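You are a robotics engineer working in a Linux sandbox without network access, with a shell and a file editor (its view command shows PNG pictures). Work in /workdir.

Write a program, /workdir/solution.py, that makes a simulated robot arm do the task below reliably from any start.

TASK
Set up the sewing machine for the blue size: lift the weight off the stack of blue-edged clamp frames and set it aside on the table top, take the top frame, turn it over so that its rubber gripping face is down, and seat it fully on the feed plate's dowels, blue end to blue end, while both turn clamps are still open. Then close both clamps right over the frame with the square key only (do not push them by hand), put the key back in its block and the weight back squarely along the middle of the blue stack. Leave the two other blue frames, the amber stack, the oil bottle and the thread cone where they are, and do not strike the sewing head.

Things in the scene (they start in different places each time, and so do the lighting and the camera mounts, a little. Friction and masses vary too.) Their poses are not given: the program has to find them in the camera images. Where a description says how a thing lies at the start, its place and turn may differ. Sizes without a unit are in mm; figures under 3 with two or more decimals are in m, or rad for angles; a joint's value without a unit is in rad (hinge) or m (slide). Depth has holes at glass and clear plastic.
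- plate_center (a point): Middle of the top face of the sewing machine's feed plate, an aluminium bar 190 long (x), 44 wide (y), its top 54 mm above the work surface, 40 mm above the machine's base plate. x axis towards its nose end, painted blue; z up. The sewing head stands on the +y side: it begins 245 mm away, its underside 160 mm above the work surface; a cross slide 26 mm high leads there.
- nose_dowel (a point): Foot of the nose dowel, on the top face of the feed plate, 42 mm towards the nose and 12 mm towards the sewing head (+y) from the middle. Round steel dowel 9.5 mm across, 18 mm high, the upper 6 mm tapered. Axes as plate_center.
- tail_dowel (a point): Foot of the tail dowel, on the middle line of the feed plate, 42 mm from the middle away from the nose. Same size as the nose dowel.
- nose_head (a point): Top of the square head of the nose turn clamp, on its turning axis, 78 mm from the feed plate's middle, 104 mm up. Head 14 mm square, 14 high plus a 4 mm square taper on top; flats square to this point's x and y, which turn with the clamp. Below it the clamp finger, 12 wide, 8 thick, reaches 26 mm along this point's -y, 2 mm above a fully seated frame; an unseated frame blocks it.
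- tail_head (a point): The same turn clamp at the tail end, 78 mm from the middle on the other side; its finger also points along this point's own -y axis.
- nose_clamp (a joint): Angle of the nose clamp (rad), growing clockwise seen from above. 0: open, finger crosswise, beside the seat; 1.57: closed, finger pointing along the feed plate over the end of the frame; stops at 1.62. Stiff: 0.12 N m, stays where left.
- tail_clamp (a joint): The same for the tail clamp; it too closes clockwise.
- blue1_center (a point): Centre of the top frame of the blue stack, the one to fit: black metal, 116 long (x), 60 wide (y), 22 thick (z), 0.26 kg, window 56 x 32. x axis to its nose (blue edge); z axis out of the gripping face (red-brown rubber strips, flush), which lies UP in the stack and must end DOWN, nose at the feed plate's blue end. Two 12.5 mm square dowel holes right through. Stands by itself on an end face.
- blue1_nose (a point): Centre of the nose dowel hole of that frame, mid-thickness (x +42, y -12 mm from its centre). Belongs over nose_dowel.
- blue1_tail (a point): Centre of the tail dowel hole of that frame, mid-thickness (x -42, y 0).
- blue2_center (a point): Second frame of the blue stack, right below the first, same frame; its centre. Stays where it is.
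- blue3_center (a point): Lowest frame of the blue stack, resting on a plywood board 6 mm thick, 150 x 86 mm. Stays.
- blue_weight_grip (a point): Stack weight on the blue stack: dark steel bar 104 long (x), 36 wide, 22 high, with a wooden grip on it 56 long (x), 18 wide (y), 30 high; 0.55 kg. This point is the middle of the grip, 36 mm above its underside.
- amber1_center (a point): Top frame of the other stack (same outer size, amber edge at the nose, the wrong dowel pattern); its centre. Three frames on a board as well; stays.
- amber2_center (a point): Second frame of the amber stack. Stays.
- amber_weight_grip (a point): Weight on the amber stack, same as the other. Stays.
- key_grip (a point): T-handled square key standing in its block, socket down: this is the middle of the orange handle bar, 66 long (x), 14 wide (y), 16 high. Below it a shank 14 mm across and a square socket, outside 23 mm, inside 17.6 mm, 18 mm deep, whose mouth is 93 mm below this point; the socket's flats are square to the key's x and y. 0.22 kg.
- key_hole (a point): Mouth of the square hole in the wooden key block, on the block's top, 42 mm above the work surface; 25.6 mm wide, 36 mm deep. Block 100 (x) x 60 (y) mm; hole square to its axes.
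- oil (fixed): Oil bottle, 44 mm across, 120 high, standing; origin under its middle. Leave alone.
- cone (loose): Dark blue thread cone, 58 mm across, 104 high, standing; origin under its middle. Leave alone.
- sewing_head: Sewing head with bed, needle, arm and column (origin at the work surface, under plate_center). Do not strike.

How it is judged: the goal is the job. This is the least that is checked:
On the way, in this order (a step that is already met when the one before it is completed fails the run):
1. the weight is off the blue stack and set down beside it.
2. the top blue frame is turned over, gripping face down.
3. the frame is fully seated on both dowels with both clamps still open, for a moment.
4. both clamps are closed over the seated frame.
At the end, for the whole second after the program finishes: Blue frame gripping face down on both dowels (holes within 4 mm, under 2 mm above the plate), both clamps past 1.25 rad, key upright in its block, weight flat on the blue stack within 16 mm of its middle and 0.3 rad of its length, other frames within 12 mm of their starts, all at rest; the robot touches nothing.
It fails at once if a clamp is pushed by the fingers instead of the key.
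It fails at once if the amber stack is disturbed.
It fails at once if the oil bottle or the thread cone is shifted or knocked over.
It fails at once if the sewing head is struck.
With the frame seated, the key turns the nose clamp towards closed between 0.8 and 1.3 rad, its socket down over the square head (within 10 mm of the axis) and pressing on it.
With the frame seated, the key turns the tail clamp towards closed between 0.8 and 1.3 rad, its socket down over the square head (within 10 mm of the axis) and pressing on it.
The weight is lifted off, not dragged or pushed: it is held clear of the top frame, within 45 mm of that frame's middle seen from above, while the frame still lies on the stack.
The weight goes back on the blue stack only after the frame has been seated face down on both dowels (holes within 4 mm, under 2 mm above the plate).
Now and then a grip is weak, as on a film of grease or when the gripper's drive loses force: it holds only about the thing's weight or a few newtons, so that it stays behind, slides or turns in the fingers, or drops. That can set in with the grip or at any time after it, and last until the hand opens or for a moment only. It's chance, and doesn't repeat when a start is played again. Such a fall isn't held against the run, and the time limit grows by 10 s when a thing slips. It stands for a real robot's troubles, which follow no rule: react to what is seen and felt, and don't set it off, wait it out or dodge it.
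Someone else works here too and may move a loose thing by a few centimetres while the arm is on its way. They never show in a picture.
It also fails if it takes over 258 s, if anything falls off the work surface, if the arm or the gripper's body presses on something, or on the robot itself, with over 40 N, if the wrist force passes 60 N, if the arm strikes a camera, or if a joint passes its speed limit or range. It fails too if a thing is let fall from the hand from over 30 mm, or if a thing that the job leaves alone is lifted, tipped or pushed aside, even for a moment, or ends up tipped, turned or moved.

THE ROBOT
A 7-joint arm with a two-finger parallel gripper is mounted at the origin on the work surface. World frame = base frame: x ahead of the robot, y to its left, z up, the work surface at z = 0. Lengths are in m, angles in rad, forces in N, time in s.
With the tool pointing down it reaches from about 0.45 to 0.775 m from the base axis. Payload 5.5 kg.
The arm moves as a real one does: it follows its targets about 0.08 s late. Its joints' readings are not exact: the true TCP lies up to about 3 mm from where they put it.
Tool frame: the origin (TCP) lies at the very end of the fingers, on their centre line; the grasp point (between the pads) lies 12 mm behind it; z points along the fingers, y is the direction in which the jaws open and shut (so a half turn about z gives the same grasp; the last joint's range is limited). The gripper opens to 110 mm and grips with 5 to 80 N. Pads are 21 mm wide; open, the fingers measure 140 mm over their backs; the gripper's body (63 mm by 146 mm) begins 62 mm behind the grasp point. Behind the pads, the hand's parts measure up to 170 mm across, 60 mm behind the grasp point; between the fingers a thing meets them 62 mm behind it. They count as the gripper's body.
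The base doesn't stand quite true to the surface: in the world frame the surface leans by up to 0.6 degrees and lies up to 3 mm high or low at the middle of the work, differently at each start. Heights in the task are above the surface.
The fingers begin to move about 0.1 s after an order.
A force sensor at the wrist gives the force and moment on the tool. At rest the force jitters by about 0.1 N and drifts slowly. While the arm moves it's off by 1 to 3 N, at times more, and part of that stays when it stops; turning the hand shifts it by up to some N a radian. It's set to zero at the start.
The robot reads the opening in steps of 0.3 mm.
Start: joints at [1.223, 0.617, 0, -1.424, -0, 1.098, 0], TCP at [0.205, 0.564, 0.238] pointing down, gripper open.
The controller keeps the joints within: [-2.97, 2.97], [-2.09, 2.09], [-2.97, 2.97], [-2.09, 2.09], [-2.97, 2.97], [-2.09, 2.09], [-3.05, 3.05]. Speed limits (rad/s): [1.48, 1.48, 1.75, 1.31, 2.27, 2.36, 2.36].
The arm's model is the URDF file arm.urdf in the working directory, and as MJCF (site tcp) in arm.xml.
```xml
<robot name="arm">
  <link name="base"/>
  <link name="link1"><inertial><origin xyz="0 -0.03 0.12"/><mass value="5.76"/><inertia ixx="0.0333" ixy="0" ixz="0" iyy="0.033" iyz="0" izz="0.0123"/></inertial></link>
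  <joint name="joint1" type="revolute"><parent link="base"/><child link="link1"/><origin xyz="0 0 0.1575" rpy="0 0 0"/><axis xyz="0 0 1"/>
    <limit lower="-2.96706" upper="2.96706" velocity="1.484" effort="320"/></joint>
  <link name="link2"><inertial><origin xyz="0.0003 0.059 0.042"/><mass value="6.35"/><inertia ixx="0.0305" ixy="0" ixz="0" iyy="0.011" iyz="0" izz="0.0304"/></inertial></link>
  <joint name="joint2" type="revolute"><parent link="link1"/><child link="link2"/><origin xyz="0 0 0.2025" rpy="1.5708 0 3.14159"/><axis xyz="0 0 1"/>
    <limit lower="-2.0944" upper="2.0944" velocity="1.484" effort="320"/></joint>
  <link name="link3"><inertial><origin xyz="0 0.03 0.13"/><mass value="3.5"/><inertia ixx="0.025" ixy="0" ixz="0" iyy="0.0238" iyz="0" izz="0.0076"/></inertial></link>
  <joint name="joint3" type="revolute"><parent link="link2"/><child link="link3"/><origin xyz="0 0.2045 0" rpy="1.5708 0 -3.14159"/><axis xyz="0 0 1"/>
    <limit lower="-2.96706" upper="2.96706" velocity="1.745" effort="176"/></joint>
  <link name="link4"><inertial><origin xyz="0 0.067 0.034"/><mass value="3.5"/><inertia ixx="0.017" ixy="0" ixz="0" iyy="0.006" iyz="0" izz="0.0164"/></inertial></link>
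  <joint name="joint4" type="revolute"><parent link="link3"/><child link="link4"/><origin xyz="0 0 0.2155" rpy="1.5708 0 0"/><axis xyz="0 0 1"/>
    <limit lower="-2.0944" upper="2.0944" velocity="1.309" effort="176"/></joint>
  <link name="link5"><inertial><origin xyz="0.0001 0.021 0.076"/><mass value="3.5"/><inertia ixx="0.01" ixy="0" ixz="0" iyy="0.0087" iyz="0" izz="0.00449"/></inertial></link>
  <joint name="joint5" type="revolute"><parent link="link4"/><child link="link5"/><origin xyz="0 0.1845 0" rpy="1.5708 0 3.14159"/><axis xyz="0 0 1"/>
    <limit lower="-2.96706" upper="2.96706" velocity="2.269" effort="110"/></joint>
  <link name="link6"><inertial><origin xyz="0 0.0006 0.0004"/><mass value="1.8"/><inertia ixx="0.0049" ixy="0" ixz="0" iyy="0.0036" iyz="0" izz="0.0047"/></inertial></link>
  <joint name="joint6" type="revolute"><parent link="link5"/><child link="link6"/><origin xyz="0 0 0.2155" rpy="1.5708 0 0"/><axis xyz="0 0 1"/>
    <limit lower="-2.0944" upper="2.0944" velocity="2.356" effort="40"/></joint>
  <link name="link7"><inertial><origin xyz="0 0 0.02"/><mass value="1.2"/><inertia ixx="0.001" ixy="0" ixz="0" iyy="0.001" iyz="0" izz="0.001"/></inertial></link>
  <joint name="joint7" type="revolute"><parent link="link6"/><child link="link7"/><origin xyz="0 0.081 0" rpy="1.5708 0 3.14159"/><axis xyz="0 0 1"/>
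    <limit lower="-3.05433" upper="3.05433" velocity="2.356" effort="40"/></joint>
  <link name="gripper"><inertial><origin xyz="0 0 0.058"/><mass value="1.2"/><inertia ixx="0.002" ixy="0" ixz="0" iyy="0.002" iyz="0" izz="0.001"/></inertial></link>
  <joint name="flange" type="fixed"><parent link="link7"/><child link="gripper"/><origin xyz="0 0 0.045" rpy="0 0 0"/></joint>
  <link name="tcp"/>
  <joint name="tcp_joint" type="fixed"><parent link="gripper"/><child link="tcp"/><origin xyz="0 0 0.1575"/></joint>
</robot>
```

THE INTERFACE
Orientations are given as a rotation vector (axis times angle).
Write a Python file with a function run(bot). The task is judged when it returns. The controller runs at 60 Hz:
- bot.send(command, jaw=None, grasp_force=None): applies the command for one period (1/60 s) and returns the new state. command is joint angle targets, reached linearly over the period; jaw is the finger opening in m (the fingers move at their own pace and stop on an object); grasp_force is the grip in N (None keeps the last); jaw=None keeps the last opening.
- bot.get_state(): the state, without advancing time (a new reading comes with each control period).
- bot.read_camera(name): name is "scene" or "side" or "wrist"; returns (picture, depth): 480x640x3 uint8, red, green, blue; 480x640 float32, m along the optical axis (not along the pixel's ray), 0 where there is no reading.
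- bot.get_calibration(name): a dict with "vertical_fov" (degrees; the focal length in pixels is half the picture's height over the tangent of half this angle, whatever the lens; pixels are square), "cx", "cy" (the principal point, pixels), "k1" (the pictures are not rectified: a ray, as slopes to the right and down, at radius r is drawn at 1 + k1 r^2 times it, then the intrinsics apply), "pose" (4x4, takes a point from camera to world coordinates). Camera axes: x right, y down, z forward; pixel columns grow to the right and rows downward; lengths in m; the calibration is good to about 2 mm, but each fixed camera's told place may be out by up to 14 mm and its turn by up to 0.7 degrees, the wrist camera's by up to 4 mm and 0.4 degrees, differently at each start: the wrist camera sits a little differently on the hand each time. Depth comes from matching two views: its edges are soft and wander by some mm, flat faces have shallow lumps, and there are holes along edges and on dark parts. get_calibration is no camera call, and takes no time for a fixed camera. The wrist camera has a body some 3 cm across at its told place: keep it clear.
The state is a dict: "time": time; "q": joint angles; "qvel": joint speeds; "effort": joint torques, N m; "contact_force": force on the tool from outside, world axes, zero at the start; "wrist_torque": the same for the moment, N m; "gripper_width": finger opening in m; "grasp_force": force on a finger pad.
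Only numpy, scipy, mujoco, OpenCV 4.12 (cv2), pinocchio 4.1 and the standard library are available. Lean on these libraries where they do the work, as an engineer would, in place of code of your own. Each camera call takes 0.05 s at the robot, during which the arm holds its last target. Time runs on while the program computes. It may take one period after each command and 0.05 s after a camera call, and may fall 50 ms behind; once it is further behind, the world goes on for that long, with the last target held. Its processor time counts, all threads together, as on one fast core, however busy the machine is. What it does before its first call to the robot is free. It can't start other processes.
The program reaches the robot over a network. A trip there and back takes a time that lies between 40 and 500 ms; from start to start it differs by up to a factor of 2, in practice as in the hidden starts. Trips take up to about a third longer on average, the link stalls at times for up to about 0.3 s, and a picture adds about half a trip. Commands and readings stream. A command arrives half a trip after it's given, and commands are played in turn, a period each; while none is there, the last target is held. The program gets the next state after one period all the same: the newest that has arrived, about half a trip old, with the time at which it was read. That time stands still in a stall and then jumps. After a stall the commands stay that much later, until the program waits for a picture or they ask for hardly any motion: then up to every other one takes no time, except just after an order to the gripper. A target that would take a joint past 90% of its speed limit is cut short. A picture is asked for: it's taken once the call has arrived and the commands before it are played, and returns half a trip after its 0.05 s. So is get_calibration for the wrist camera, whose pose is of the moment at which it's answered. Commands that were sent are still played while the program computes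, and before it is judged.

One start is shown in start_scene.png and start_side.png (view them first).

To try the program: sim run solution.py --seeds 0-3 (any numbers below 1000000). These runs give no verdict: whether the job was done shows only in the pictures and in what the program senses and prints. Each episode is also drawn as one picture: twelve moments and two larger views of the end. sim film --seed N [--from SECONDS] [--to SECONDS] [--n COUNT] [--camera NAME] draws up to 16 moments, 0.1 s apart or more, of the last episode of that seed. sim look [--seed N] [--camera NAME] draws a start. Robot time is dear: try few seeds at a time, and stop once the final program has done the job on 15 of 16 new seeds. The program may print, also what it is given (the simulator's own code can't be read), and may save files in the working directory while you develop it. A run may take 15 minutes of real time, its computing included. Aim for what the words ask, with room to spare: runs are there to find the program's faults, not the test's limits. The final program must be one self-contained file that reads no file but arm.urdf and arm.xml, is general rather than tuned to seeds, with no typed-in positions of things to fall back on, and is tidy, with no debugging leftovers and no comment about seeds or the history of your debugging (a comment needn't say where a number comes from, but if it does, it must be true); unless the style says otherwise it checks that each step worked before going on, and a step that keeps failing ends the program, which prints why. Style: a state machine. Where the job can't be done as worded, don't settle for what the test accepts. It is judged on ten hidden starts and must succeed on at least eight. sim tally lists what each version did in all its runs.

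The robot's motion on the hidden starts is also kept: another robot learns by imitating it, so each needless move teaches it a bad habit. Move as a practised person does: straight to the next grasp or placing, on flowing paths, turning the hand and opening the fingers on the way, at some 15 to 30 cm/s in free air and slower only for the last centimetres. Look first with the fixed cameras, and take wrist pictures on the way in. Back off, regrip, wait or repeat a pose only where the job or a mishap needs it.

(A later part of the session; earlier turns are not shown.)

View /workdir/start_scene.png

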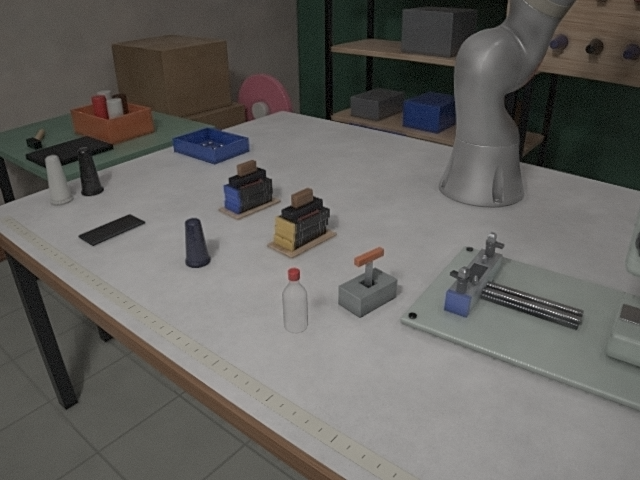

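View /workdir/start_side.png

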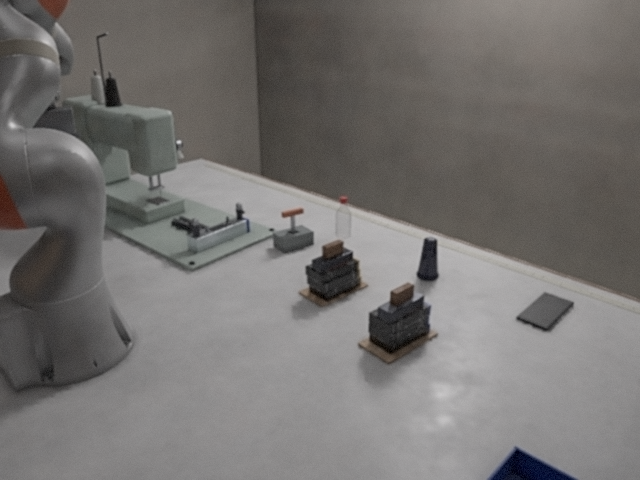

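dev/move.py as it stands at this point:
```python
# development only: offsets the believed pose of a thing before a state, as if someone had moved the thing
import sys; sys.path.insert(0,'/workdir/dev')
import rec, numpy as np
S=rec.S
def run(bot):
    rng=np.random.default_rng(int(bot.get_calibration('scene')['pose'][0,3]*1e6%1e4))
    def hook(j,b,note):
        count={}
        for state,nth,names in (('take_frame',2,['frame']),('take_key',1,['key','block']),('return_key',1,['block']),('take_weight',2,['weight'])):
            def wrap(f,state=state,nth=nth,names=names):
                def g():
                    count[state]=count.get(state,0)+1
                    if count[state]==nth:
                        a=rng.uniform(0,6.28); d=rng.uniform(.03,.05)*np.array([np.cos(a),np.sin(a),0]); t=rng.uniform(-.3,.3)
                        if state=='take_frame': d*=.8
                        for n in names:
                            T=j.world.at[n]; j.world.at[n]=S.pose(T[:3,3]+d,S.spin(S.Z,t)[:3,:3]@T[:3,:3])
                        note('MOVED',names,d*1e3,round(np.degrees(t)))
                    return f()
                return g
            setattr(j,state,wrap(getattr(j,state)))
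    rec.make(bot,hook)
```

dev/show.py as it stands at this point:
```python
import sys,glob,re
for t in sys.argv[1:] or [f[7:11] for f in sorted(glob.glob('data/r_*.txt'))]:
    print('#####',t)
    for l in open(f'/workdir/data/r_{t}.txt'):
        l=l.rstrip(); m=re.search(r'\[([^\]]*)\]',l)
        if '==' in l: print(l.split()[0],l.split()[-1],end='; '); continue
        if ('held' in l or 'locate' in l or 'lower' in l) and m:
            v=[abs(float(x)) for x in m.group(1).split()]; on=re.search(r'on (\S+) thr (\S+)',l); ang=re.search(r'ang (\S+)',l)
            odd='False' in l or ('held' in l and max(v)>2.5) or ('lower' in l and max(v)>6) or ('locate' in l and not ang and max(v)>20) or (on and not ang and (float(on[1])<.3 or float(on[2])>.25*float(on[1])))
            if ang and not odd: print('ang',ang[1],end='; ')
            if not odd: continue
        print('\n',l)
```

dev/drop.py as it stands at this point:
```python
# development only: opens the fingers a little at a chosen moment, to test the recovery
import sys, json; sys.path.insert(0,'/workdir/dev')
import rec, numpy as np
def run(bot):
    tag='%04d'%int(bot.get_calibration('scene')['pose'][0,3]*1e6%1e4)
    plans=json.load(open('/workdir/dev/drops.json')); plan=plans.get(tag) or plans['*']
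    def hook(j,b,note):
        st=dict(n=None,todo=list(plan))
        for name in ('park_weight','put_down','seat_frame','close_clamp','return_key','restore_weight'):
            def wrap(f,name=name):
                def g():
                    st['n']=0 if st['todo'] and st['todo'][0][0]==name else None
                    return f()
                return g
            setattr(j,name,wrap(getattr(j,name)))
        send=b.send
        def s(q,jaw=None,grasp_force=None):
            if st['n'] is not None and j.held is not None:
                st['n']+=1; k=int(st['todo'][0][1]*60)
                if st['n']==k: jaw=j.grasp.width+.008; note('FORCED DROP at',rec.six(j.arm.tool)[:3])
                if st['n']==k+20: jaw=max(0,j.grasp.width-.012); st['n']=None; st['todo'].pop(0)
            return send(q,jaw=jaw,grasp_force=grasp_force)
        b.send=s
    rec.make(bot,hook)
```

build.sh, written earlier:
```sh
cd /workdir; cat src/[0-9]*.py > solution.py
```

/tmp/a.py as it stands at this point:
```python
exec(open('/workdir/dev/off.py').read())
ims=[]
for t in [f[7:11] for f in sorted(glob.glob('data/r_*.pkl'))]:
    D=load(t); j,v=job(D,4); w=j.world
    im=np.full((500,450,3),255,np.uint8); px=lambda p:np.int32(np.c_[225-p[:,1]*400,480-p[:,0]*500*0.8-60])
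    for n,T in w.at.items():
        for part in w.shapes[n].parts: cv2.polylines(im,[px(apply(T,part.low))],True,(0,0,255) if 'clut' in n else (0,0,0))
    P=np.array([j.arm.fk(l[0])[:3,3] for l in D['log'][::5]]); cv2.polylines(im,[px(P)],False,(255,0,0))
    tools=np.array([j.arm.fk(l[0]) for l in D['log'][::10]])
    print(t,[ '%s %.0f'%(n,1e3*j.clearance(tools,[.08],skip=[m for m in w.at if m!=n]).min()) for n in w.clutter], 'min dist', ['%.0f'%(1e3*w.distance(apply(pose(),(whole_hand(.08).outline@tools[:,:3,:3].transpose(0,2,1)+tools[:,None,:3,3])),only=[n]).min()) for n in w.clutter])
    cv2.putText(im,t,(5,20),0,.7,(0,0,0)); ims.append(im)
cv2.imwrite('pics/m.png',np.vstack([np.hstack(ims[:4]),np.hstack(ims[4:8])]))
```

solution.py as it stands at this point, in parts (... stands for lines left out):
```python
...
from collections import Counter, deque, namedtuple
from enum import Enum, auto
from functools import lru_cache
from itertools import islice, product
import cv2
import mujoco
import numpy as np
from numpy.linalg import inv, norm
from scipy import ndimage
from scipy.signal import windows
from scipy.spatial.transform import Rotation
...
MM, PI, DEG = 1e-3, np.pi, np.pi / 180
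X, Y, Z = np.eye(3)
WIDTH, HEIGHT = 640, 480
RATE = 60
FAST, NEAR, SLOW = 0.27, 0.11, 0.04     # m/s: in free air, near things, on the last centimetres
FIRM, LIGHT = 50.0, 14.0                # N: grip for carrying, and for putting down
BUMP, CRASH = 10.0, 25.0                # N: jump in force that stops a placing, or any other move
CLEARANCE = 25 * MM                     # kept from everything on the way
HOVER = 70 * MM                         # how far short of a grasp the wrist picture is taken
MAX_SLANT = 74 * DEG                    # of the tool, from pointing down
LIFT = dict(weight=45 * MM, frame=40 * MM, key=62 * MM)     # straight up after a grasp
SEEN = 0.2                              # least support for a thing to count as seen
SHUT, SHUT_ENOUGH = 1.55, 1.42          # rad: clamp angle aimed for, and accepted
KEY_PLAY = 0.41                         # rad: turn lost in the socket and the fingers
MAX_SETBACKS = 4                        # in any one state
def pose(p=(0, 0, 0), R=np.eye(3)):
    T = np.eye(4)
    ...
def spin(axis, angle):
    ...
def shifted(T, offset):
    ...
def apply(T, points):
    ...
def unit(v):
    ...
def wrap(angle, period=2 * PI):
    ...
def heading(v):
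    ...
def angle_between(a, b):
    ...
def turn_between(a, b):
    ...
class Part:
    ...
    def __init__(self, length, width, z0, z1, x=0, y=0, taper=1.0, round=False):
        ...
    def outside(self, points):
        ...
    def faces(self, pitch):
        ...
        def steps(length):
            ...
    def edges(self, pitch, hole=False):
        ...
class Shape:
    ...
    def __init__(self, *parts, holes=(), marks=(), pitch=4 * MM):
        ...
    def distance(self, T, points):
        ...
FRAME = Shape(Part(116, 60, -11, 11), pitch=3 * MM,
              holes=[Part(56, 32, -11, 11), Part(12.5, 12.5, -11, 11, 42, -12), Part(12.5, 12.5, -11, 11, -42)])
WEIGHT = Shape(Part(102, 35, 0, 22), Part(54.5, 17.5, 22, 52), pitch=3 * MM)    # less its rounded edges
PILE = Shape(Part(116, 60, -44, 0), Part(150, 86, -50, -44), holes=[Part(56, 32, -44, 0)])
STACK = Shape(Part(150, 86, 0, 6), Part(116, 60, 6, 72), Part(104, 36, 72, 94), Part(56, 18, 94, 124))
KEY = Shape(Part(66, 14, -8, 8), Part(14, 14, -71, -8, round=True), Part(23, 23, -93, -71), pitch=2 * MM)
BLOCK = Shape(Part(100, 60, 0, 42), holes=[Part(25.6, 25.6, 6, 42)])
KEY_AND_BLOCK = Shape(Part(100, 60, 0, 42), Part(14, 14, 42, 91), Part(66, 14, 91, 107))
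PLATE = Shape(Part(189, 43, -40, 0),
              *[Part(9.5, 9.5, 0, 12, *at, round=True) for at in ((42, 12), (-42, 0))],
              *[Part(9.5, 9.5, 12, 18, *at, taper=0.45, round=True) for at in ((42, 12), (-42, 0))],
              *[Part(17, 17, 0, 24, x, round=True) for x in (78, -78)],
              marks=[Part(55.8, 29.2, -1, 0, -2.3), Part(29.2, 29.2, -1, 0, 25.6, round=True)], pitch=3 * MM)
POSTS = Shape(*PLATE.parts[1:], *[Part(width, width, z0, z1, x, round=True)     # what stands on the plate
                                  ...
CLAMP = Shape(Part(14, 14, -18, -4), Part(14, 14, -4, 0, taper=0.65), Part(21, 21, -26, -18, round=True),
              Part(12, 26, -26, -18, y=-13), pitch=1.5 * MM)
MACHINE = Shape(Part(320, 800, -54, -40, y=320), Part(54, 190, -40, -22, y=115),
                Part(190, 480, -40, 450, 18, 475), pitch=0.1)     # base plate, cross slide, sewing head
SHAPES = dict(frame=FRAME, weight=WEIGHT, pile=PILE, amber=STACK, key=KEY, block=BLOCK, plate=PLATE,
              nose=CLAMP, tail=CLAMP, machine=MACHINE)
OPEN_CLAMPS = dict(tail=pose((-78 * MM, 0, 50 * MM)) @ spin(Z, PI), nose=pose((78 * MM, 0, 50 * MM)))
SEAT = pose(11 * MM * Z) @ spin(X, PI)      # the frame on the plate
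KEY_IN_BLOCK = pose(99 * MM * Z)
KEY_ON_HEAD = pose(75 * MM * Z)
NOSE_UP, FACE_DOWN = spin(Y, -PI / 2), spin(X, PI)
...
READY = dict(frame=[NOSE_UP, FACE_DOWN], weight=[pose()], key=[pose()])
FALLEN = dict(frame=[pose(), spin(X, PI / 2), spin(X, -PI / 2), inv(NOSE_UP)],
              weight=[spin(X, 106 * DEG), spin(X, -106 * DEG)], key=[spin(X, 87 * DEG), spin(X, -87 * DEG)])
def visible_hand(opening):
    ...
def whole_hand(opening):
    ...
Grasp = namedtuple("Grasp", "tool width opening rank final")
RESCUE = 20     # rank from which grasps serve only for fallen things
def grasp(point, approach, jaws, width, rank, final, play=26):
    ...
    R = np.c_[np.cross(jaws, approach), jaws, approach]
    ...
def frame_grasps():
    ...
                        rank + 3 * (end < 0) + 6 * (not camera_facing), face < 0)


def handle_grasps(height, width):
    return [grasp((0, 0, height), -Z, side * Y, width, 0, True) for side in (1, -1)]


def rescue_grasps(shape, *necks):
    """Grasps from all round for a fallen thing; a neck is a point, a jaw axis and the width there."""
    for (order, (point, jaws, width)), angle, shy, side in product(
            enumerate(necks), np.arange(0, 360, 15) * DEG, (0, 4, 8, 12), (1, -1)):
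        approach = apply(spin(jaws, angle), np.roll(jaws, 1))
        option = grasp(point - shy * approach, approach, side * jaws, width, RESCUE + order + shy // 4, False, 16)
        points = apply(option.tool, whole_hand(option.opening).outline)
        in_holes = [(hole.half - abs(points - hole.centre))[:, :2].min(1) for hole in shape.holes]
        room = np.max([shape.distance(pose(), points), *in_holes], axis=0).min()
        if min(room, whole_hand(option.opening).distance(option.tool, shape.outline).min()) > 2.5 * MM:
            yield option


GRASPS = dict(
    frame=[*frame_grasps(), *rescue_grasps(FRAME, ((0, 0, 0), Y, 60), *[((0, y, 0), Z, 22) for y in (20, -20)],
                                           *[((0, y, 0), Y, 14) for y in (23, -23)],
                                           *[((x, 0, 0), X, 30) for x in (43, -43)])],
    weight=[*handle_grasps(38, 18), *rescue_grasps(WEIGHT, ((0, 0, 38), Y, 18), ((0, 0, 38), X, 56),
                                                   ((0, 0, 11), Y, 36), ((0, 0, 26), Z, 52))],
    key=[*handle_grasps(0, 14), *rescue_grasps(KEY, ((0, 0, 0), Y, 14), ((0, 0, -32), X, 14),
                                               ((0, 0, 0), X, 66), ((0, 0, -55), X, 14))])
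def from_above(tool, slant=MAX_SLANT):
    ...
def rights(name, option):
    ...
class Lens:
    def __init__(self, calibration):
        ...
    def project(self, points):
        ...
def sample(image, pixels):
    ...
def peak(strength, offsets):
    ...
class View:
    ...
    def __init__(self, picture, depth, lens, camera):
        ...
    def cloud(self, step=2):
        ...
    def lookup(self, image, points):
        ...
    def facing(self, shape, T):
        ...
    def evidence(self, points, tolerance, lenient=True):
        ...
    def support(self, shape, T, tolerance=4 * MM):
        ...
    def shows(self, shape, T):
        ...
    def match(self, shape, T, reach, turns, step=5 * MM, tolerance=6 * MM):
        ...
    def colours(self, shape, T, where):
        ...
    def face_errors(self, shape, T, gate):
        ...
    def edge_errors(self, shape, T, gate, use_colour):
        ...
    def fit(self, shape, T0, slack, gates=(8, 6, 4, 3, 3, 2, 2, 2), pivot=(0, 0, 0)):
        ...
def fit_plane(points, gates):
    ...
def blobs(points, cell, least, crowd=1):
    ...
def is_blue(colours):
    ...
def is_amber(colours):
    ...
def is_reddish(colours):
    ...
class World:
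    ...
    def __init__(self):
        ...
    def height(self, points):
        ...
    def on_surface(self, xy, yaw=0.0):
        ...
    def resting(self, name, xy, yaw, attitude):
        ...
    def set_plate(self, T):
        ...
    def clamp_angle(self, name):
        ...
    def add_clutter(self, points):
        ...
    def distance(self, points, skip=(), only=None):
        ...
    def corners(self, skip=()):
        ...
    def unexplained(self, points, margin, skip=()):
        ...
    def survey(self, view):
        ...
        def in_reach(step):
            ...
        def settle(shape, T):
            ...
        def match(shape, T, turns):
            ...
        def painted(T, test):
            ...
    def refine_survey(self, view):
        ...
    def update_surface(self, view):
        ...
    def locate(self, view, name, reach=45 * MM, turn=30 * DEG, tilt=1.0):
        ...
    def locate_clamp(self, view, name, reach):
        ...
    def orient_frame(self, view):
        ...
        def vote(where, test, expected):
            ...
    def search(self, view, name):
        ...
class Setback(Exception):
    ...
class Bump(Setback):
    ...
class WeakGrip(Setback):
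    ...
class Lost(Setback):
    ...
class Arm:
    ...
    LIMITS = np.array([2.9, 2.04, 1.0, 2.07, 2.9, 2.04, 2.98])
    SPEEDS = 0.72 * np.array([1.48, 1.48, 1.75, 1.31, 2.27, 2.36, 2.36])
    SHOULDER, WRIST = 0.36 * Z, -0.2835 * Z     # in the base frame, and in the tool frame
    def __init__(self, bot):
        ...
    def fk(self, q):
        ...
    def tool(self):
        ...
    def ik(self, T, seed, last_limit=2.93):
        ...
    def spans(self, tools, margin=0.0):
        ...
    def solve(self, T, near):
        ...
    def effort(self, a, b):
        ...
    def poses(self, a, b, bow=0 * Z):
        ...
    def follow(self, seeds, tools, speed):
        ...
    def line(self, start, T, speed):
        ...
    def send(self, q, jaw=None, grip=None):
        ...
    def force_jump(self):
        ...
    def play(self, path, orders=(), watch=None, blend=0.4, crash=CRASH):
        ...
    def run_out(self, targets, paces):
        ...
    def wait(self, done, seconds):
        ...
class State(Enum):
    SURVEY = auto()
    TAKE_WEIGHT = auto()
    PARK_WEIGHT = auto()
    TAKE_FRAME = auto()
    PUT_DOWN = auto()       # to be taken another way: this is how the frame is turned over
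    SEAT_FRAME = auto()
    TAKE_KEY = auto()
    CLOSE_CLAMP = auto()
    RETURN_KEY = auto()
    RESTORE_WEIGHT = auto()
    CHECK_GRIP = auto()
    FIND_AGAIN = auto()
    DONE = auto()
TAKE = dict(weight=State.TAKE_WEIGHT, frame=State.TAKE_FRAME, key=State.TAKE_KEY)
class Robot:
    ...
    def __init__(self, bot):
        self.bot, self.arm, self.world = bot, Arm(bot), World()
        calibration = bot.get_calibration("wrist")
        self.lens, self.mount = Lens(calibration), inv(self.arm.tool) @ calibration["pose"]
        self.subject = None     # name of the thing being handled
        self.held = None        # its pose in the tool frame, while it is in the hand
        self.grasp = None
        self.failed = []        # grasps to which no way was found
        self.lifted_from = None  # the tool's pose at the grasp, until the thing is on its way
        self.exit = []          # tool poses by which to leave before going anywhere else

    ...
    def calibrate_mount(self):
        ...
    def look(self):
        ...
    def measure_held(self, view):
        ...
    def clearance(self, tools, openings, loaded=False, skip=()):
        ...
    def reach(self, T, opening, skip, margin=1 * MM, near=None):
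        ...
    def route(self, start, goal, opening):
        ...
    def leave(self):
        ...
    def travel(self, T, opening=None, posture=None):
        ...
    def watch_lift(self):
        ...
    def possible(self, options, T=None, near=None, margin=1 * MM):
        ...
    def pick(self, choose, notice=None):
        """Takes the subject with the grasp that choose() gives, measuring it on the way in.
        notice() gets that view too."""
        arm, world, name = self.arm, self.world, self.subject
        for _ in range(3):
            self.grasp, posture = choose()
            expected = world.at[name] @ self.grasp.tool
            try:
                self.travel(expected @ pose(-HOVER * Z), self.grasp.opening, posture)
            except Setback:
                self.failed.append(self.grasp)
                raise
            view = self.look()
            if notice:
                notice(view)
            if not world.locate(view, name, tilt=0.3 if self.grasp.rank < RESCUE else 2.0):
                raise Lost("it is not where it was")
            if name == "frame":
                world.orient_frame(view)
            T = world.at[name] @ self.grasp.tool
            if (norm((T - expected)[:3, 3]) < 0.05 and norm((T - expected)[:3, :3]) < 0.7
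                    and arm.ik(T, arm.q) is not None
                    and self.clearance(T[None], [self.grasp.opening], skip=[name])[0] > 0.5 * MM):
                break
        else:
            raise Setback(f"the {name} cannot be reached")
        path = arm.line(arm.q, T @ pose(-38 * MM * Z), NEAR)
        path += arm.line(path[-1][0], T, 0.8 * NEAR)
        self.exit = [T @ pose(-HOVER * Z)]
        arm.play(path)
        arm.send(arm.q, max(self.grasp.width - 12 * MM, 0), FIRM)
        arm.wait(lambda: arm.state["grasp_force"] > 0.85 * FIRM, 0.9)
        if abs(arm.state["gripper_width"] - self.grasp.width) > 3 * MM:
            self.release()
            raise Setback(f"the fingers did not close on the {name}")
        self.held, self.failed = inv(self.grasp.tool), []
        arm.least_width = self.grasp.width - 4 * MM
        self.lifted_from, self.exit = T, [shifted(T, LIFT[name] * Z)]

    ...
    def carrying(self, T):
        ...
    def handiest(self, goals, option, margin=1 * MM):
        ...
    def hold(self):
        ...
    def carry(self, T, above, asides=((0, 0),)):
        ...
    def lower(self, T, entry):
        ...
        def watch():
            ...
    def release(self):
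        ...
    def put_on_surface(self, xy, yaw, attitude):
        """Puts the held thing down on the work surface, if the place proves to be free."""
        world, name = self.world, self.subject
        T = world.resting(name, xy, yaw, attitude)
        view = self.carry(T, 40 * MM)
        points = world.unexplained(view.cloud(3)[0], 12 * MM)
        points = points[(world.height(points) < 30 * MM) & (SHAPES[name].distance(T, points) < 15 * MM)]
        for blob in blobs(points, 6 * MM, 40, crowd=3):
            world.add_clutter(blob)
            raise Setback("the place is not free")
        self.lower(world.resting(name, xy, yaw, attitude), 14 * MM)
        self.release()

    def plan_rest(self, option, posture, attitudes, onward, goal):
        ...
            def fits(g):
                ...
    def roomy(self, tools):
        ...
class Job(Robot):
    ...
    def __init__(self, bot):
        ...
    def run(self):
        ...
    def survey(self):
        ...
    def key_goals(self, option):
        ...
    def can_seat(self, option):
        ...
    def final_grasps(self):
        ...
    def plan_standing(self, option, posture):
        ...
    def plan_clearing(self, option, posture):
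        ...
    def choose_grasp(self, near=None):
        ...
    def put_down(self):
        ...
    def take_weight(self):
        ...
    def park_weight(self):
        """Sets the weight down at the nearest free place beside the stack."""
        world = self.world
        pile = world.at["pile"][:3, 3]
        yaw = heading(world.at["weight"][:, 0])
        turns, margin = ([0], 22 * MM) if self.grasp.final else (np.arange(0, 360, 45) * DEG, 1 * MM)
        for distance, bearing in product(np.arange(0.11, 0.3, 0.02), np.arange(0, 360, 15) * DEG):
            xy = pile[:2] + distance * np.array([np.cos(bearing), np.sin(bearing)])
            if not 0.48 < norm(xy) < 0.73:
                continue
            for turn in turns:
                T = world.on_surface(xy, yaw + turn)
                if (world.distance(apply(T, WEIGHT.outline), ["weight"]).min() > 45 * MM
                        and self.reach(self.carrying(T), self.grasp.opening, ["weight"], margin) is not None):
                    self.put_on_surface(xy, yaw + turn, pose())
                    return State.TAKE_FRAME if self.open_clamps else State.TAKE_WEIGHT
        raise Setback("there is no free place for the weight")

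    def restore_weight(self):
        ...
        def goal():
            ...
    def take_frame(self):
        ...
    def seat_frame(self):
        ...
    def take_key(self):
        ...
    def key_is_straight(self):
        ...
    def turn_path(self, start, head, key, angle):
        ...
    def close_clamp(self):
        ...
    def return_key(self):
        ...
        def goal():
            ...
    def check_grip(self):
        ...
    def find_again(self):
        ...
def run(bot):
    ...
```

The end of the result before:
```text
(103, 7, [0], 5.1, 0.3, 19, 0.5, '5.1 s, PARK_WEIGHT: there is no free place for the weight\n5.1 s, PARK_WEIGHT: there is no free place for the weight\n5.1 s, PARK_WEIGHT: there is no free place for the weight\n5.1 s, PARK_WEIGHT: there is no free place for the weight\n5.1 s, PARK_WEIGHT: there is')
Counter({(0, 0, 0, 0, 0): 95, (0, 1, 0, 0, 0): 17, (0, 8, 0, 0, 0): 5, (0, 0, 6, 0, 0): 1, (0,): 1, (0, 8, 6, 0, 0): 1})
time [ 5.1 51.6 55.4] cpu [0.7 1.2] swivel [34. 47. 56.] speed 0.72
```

```bash
cd /workdir && python3 - <<'E'
exec(open('/workdir/dev/ed.py').read())
between('60','        turns, margin = ([0], 22','        raise Setback("there is no free place for the weight")','''        margin = 22 * MM if self.grasp.final else 1 * MM
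        places = product(np.arange(0.11, 0.4, 0.02), np.arange(-135, 181, 45) * DEG, np.arange(0, 360, 15) * DEG)
        for distance, turn, bearing in sorted(places, key=lambda place: place[0] + 0.1 * abs(place[1])):
            xy = pile[:2] + distance * np.array([np.cos(bearing), np.sin(bearing)])
            if 0.46 < norm(xy) < 0.73 and world.distance(np.r_[xy, 0.02][None], ["weight"])[0] > 60 * MM:
                T = world.on_surface(xy, yaw + turn)
                if (world.distance(apply(T, WEIGHT.outline), ["weight"]).min() > 45 * MM
                        and self.reach(self.carrying(T), self.grasp.opening, ["weight"], margin) is not None):
                    self.put_on_surface(xy, yaw + turn, pose())
                    return State.TAKE_FRAME if self.open_clamps else State.TAKE_WEIGHT
''')
E
bash dev/build.sh; OMP_NUM_THREADS=1 timeout 2500 python3 dev/dry.py 100 500
```

```text
(197, 14, [0, 1, 0, 0, 0], 54.5, 1.8, 22, 0.72, '0.0 s, TAKE_WEIGHT: there is no free path\n')
Counter({(0, 0, 0, 0, 0): 313, (0, 8, 0, 0, 0): 40, (0, 1, 0, 0, 0): 37, (0, 7, 0, 0, 0): 3, (0, 0, 6, 0, 0): 3, (0, 1, 1, 0, 0): 2, (0, 8, 6, 0, 0): 1, (0, 1, 6, 0, 0): 1})
time [49.2 51.7 58.2] cpu [0.6 1.8] swivel [32. 49. 57.] speed 0.72
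```

```bash
cd /workdir && rm -f data/r_*; sim run dev/move.py --seeds 11,14,15 2>&1 | tail -30 ; python3 dev/show.py
```

```text
seed 11: ran (59.25 s, 1.45 s of it while the program computed)
  peaks (forces smoothed over 0.04 s; joint_speed as a share of its limit): {'wrist_N': 11.72, 'joint_speed': 0.72}
  printed:
    7.1 s, PARK_WEIGHT: the grip on the weight is weak
    21.0 s, TAKE_FRAME: there is no free path
    21.0 s, TAKE_FRAME: there is no free path
    21.0 s, TAKE_FRAME: there is no free path
    The frame is seated and clamped; key and weight are back.
    tag 8008
seed 14: ran (56.99 s, 0.97 s of it while the program computed)
  peaks (forces smoothed over 0.04 s; joint_speed as a share of its limit): {'wrist_N': 19.68, 'joint_speed': 0.72}
  printed:
    The frame is seated and clamped; key and weight are back.
    tag 0771
seed 15: ran (56.48 s, 1.01 s of it while the program computed)
  peaks (forces smoothed over 0.04 s; joint_speed as a share of its limit): {'wrist_N': 19.34, 'joint_speed': 0.72}
  printed:
    The frame is seated and clamped; key and weight are back.
    tag 5330
seed 11 drawn, picture: /workdir/pics/film_51_11.png
seed 14 drawn, picture: /workdir/pics/film_51_14.png
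seed 15 drawn, picture: /workdir/pics/film_51_15.png
3 run
##### 0771
0.0 SURVEY; 0.0 TAKE_WEIGHT; 6.6 PARK_WEIGHT; 9.6 TAKE_FRAME; 
    9.6    choose_grasp 174ms
13.6 PUT_DOWN; 
   17.7 MOVED ['frame'] [-30.6   5.1   0. ] -6
17.7 TAKE_FRAME; 
   20.0   locate frame True [ -0.7 -29.9 -12.6   7.2  -0.3  -0.1] on 0.92 thr 0.00 52ms
21.9 SEAT_FRAME; 
   26.6 MOVED ['key', 'block'] [-2.3 34.9  0. ] -11
26.6 TAKE_KEY; 
   28.8   locate block True [  7.5 -34.1  -1.3   0.2  -0.3   9.6] on 0.71 thr 0.00 36ms

   28.8   locate key True [  7.1 -34.1  -1.4  -0.   -0.    6.2] on 0.49 thr 0.00 40ms
31.1 CLOSE_CLAMP; ang 0.32; ang 1.59; 37.4 CLOSE_CLAMP; ang 0.13; ang 1.54; 
   42.9 MOVED ['block'] [-49.1   9.3   0. ] -10
42.9 RETURN_KEY; 
   44.9   locate block True [49.6 -3.9  0.1  0.   0.   9.6] on 0.57 thr 0.00 28ms

   47.5 MOVED ['weight'] [ -5.9 -39.2   0. ] -16
47.5 TAKE_WEIGHT; 
   49.4   locate weight True [-6.9 38.3  0.1  0.  -0.1 15.6] on 0.70 thr 0.00 36ms
51.3 RESTORE_WEIGHT; 
 low grip: []
##### 5330
0.0 SURVEY; 0.0 TAKE_WEIGHT; 6.4 PARK_WEIGHT; 10.0 TAKE_FRAME; 
   10.0    choose_grasp 170ms
13.8 PUT_DOWN; 
   17.6 MOVED ['frame'] [22.4 31.7  0. ] -7
17.6 TAKE_FRAME; 
   17.6    route 84ms

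   20.1   locate frame True [-0.3  0.1 37.3  7.2 -0.3 -0.2] on 0.95 thr 0.00 53ms
22.0 SEAT_FRAME; 
   26.5 MOVED ['key', 'block'] [10.5 41.   0. ] 17
26.5 TAKE_KEY; 
   28.7   locate block True [-15.9 -35.9   2.7   0.1  -0.4 -17.5] on 0.77 thr 0.00 44ms

   28.7   locate key True [-15.8 -35.9   2.6  -0.    0.  -17.5] on 0.62 thr 0.00 44ms
30.5 CLOSE_CLAMP; ang 0.08; ang 1.55; 36.6 CLOSE_CLAMP; ang 0.33; ang 1.51; 
   41.9 MOVED ['block'] [44.5 17.2  0. ] 1
41.9 RETURN_KEY; 
   43.9   locate block True [-41.  -26.    0.3   0.    0.   -1.2] on 0.99 thr 0.00 40ms

   46.2 MOVED ['weight'] [-13.1 -38.9   0. ] -11
46.2 TAKE_WEIGHT; 
   48.9   locate pile False [0. 0. 0. 0. 0. 0.] on 0.13 thr 0.00 44ms

   48.9   locate weight True [ 2.9 40.1 -0.   0.   0.  10.8] on 0.60 thr 0.00 48ms
50.7 RESTORE_WEIGHT; 
 low grip: []
##### 8008
0.0 SURVEY; 0.0 TAKE_WEIGHT; 6.6 PARK_WEIGHT; 7.1 CHECK_GRIP; 
    7.1   held [-0.1  0.1 -9.5  0.  -0.3 -0. ] on 0.63 thr 0.00 24ms

    7.6 MOVED ['weight'] [32.5 12.1  0. ] -9
7.6 TAKE_WEIGHT; 
    8.8   locate weight True [-26.7 -22.1  -0.5   0.    0.    8.6] on 0.75 thr 0.00 40ms
10.6 PARK_WEIGHT; 13.5 TAKE_FRAME; 
   13.5    choose_grasp 98ms
17.2 PUT_DOWN; 
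   21.0 MOVED ['frame'] [  8.4 -31.8   0. ] 9
21.0 TAKE_FRAME; 21.0 TAKE_FRAME; 21.0 TAKE_FRAME; 21.0 TAKE_FRAME; 
   24.1   locate frame True [  0.3  11.7 -32.1  -9.2  -0.   -0.3] on 0.96 thr 0.00 52ms
25.6 SEAT_FRAME; 
   30.2 MOVED ['key', 'block'] [-21.7 -34.1   0. ] 12
30.2 TAKE_KEY; 
   32.4   locate block True [ 22.6  36.8  -1.8  -0.1  -0.5 -11.6] on 0.77 thr 0.00 44ms

   32.4   locate key True [ 21.   37.   -2.3   0.1  -0.2 -14.1] on 0.69 thr 0.01 48ms
34.3 CLOSE_CLAMP; ang 0.06; ang 1.55; 40.4 CLOSE_CLAMP; ang 0.24; ang 1.53; 
   46.1 MOVED ['block'] [-14.  -44.9   0. ] -5
46.1 RETURN_KEY; 
   48.2   locate block True [-3.9 46.6  0.   0.   0.   5.2] on 0.64 thr 0.00 32ms
50.4 TAKE_WEIGHT; 53.8 RESTORE_WEIGHT; 
 low grip: [(6.8, 37), (6.9, 28), (7.0, 28), (7.1, 28)]
```

```bash
cd /workdir && rm -f data/r_*; sim run dev/drop.py --seeds 7,8 2>&1 | tail -40 ; python3 dev/show.py
```

```text
seed 7: ran (73.63 s, 3.12 s of it while the program computed)
  peaks (forces smoothed over 0.04 s; joint_speed as a share of its limit): {'wrist_N': 8.35, 'joint_speed': 0.72}
  printed:
    15.4 s, PUT_DOWN: it slipped out of the fingers
    52.4 s, RETURN_KEY: it slipped out of the fingers
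    59.9 s, TAKE_KEY: the fingers did not close on the key
    63.0 s, TAKE_KEY: the fingers did not close on the key
    66.0 s, TAKE_KEY: the fingers did not close on the key
    69.1 s, TAKE_KEY: the fingers did not close on the key
    72.1 s, TAKE_KEY: the fingers did not close on the key
    Giving up: TAKE_KEY keeps failing.
    tag 6425
seed 8: ran (74.68 s, 1.32 s of it while the program computed)
  peaks (forces smoothed over 0.04 s; joint_speed as a share of its limit): {'wrist_N': 11.36, 'joint_speed': 0.72}
  printed:
    23.9 s, SEAT_FRAME: the frame cannot be made out in the hand
    24.6 s, SEAT_FRAME: it slipped out of the fingers
    The frame is seated and clamped; key and weight are back.
    tag 7045
seed 7 drawn, picture: /workdir/pics/film_53_7.png
seed 8 drawn, picture: /workdir/pics/film_53_8.png
2 run
##### 6425
0.0 SURVEY; 0.0 TAKE_WEIGHT; 7.2 PARK_WEIGHT; 10.1 TAKE_FRAME; 
   10.1    choose_grasp 127ms
13.5 PUT_DOWN; 
   14.5 FORCED DROP at [ 435.5 -289.7   94.3]
15.4 FIND_AGAIN; 
   15.8   locate frame False [-0.  0. -0.  0.  0.  0.] on 0.00 thr 0.00 81ms

   18.1   locate block False [ 0. -0.  0.  0.  0.  0.] on 0.01 thr 0.00 15ms

   18.1   locate plate False [ 0.  0. -0.  0.  0.  0.] on 0.00 thr 0.00 87ms

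   18.1   locate amber False [ 0. -0.  0.  0.  0.  0.] on 0.34 thr 0.01 40ms

   18.1   locate frame True [ 416.3 -219.2   14.6    0.8   -3.6   31.2] on 0.93 thr 0.00 673ms
18.1 TAKE_FRAME; 
   18.1    choose_grasp 104ms
21.9 PUT_DOWN; 25.8 TAKE_FRAME; 
   25.8    route 104ms
30.0 SEAT_FRAME; 34.6 TAKE_KEY; 38.7 CLOSE_CLAMP; ang 0.20; ang 1.54; 44.9 CLOSE_CLAMP; ang 0.15; ang 1.52; 50.3 RETURN_KEY; 
   51.5 FORCED DROP at [639.7 101.1 178.3]
52.4 FIND_AGAIN; 
   52.8   locate key False [ 0. -0. -0.  0.  0.  0.] on 0.00 thr 0.00 24ms

   55.6   locate pile False [0. 0. 0. 0. 0. 0.] on 0.15 thr 0.00 28ms

   55.6   locate key True [682.9  41.2  10.9  92.7  15.6  15.9] on 0.87 thr 0.00 343ms
55.6 TAKE_KEY; 
   55.6    choose_grasp 284ms
59.9 TAKE_KEY; 
   59.9    choose_grasp 318ms
63.0 TAKE_KEY; 
   63.0    choose_grasp 243ms
66.0 TAKE_KEY; 
   66.0    choose_grasp 370ms
69.1 TAKE_KEY; 
   69.1    choose_grasp 225ms

 low grip: []
##### 7045
0.0 SURVEY; 0.0 TAKE_WEIGHT; 
    0.0    route 119ms

    4.6   locate amber True [ 2.2  2.3  1.5 -0.1  0.  -1.1] on 0.24 thr 0.00 70ms
6.7 PARK_WEIGHT; 9.7 TAKE_FRAME; 
    9.7    choose_grasp 170ms
13.3 PUT_DOWN; 17.1 TAKE_FRAME; 
   17.1    route 92ms
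21.5 SEAT_FRAME; 
   23.1 FORCED DROP at [455.8  70.1 113.8]
23.9 SEAT_FRAME; 24.6 FIND_AGAIN; 
   25.0   locate frame False [0. 0. 0. 0. 0. 0.] on 0.04 thr 0.09 16ms

   26.6   locate amber False [0. 0. 0. 0. 0. 0.] on 0.00 thr 0.00 20ms

   26.6   locate frame True [ 483.2  113.6   11.6 -179.6   -9.8    0.1] on 0.94 thr 0.00 184ms
26.6 TAKE_FRAME; 
   26.6    choose_grasp 160ms
30.0 PUT_DOWN; 35.0 TAKE_FRAME; 38.2 SEAT_FRAME; 
   42.2   held [-2.3  0.1  3.6 -0.  -1.9  0. ] on 0.63 thr 0.00 24ms
44.7 TAKE_KEY; 48.9 CLOSE_CLAMP; ang 0.03; ang 1.53; 55.0 CLOSE_CLAMP; ang -0.12; ang 1.52; 60.9 RETURN_KEY; 65.0 TAKE_WEIGHT; 69.2 RESTORE_WEIGHT; 
 low grip: [(40.1, 24), (40.2, 19)]
```

```bash
cd /workdir && tail -22 data/r_6425.txt; cat > /tmp/a.py <<'E'
exec(open('/workdir/dev/off.py').read())
D=load('6425'); n=len(D['pics'])
for k in range(n-7,n): print(k,D['pics'][k]['t'])
sheet(D,[n-6,n-5,n-4,n-1],cols=2)
j,v=job(D,n-4); j.subject='key'; j.held=None; g,q=j.choose_grasp(); print(g.rank,g.width,six(g.tool),six(j.world.at['key']@g.tool),j.rest)
W=[(round(s['time'],2),round(s['gripper_width']*1e3,1),round(s['grasp_force'])) for q,jw,gf,s in D['log'] if 58.2<s['time']<60]; print(W[::4])
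E
python3 /tmp/a.py
```

View /workdir/pics/m.png

```text
  55.6   locate key True [682.9  41.2  10.9  92.7  15.6  15.9] on 0.87 thr 0.00 343ms 
  55.6 == TAKE_KEY
  55.6    choose_grasp 284ms
  58.1   locate block True [-1.6  1.1 -0.8 -0.1  0.2 -0.4] on 0.97 thr 0.00 44ms 
  58.1   locate key True [-0.7 -0.9 -2.2  0.3 -0.2 -0.5] on 0.94 thr 0.00 56ms 
  59.9 == TAKE_KEY
  59.9    choose_grasp 318ms
  61.1   locate block True [-0.4  0.1  0.2 -0.   0.1  0.1] on 0.96 thr 0.00 44ms 
  61.1   locate key True [-0.5  0.4  0.2  0.  -0.5  0.7] on 0.90 thr 0.00 52ms 
  63.0 == TAKE_KEY
  63.0    choose_grasp 243ms
  64.2   locate block True [ 0.1 -0.  -0.2  0.  -0.   0. ] on 0.97 thr 0.00 28ms 
  64.2   locate key True [ 0.3 -0.4 -0.3  0.1  0.2 -1.1] on 0.92 thr 0.00 44ms 
  66.0 == TAKE_KEY
  66.0    choose_grasp 370ms
  67.3   locate block True [ 0.  -0.1  0.   0.  -0.  -0. ] on 0.95 thr 0.00 48ms 
  67.3   locate key True [-0.   0.3  0.3 -0.2 -0.2  0.4] on 0.90 thr 0.00 64ms 
  69.1 == TAKE_KEY
  69.1    choose_grasp 225ms
  70.4   locate block True [-0.   0.1 -0.   0.  -0.   0.1] on 0.97 thr 0.00 32ms 
  70.4   locate key True [ 0.2 -0.2 -0.1  0.2  0.1 -0.4] on 0.91 thr 0.00 40ms 
low grip: []
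17 53.075
18 55.925
19 58.425
20 61.5
21 64.5
22 67.5667
23 70.625
25 0.014 [  0.   -3.5 -53.   46.7  46.7 -80.9] [663.6  93.1  10.4  90.6 128.5 -20.6] (array([ 0.3, -0.5]), np.float64(-2.2863813201125716), array([[ 1. ,  0. ,  0. ,  0. ],
       [ 0. ,  0.1, -1. ,  0. ],
       [ 0. ,  1. ,  0.1,  0. ],
       [ 0. ,  0. ,  0. ,  1. ]]))
[(58.5, 30.1, 0), (58.54, 30.1, 0), (58.62, 30.1, 0), (58.7, 30.1, 0), (58.76, 30.1, 0), (58.83, 30.1, 0), (58.9, 30.1, 0), (58.94, 30.1, 0), (59.03, 30.1, 0), (59.09, 30.1, 0), (59.17, 30.1, 0), (59.23, 30.1, 0), (59.31, 30.1, 0), (59.37, 30.1, 0), (59.42, 30.1, 0), (59.51, 30.1, 0), (59.55, 30.1, 0), (59.62, 30.1, 0), (59.69, 30.1, 0), (59.77, 30.1, 0), (59.84, 29.4, 0), (59.91, 21.1, 50)]
```

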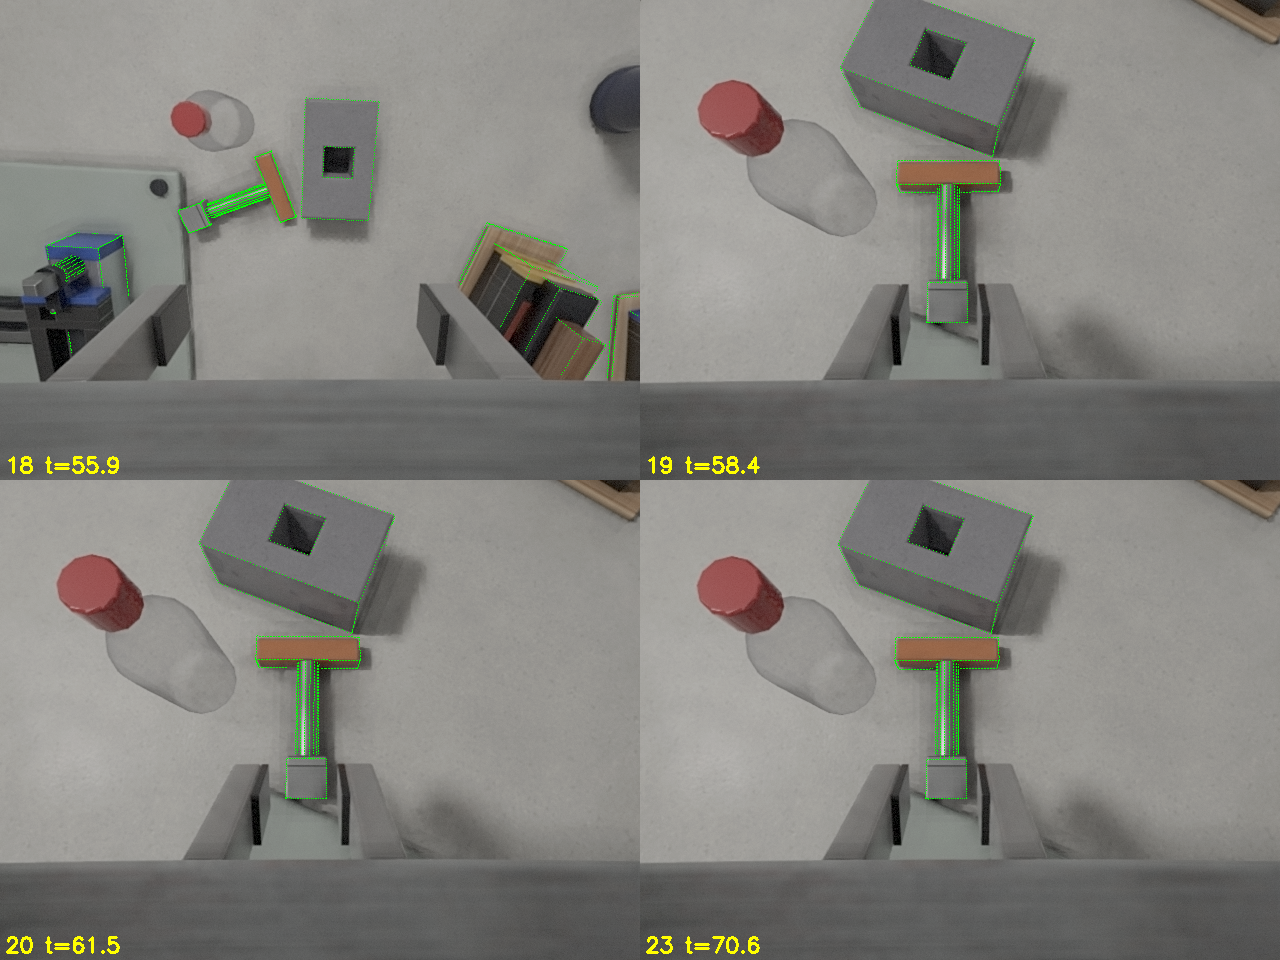

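```bash
cd /workdir && python3 - <<'E'
exec(open('/workdir/dev/ed.py').read())
between('20','def rescue_grasps','GRASPS = dict(','''def room(shape, tool, opening):
    """Least distance between a thing and the hand around it."""
    hand = whole_hand(opening)
    points = apply(tool, hand.outline)
    in_holes = [(hole.half - abs(points - hole.centre))[:, :2].min(1) for hole in shape.holes]
    return min(np.max([shape.distance(pose(), points), *in_holes], axis=0).min(),
               hand.distance(tool, shape.edges[:, 0]).min())


def rescue_grasps(shape, *necks):
    """Grasps from all round for a fallen thing; a neck is a point, a jaw axis and the width there."""
    for (order, (point, jaws, width)), angle, shy, side in product(
            enumerate(necks), np.arange(0, 360, 15) * DEG, (0, 4, 8, 12), (1, -1)):
        approach = apply(spin(jaws, angle), np.roll(jaws, 1))
        g = grasp(point - shy * approach, approach, side * jaws, width, RESCUE + order + shy // 4, False, 16)
        if min(room(shape, g.tool, opening) for opening in (g.opening, g.width + 6 * MM)) > 2.5 * MM:
            yield g


''')
sub('60','''            self.release()
            raise Setback(f"the fingers did not close on the {name}")''','''            self.release()
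            if self.grasp.rank >= RESCUE:
                self.failed.append(self.grasp)
            raise Setback(f"the fingers did not close on the {name}")''')
sub('60','# grasps to which no way was found','# grasps that could not be reached or made')
E
bash dev/build.sh; cat > /tmp/a.py <<'E'
import time; t=time.time()
exec(open('/workdir/dev/off.py').read()); print(time.time()-t)
print({k:len(v) for k,v in GRASPS.items()})
for n in GRASPS: print(n,sorted(Counter((round(g.width*1e3),g.rank) for g in GRASPS[n] if g.rank>=RESCUE).items()))
D=load('6425'); n=len(D['pics'])
j,v=job(D,n-4); j.subject='key'; j.held=None; g,q=j.choose_grasp(); print(g.rank,g.width,six(g.tool),six(j.world.at['key']@g.tool),j.rest[0]*1e3)
print([(g.rank,six(g.tool)[:3]) for g,q in j.possible(GRASPS['key'])])
E
python3 /tmp/a.py
```

```text
3.1502740383148193
{'frame': 636, 'weight': 562, 'key': 470}
frame [((14, 23), 20), ((14, 24), 40), ((14, 25), 40), ((14, 26), 40), ((14, 27), 20), ((22, 21), 20), ((22, 22), 52), ((22, 23), 64), ((22, 24), 68), ((22, 25), 36), ((30, 25), 4), ((30, 26), 8), ((30, 27), 8), ((30, 28), 8), ((30, 29), 4), ((60, 20), 36), ((60, 21), 48), ((60, 22), 48), ((60, 23), 48)]
weight [((18, 20), 10), ((18, 21), 26), ((18, 22), 26), ((18, 23), 26), ((36, 22), 48), ((36, 23), 48), ((36, 24), 48), ((36, 25), 48), ((52, 23), 48), ((52, 24), 48), ((52, 25), 48), ((52, 26), 48), ((56, 21), 10), ((56, 22), 26), ((56, 23), 26), ((56, 24), 26)]
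key [((14, 20), 38), ((14, 21), 62), ((14, 22), 62), ((14, 23), 70), ((14, 24), 44), ((14, 25), 20), ((14, 26), 20), ((66, 22), 38), ((66, 23), 38), ((66, 24), 38), ((66, 25), 38)]
Traceback (most recent call last):
  File "/tmp/a.py", line 6, in <module>
    j,v=job(D,n-4); j.subject='key'; j.held=None; g,q=j.choose_grasp(); print(g.rank,g.width,six(g.tool),six(j.world.at['key']@g.tool),j.rest[0]*1e3)
                                                      ~~~~~~~~~~~~~~^^
  File "/workdir/solution.py", line 1298, in choose_grasp
    raise Lost(f"the {name} lies where it cannot be grasped")
solution.Lost: the key lies where it cannot be grasped
```

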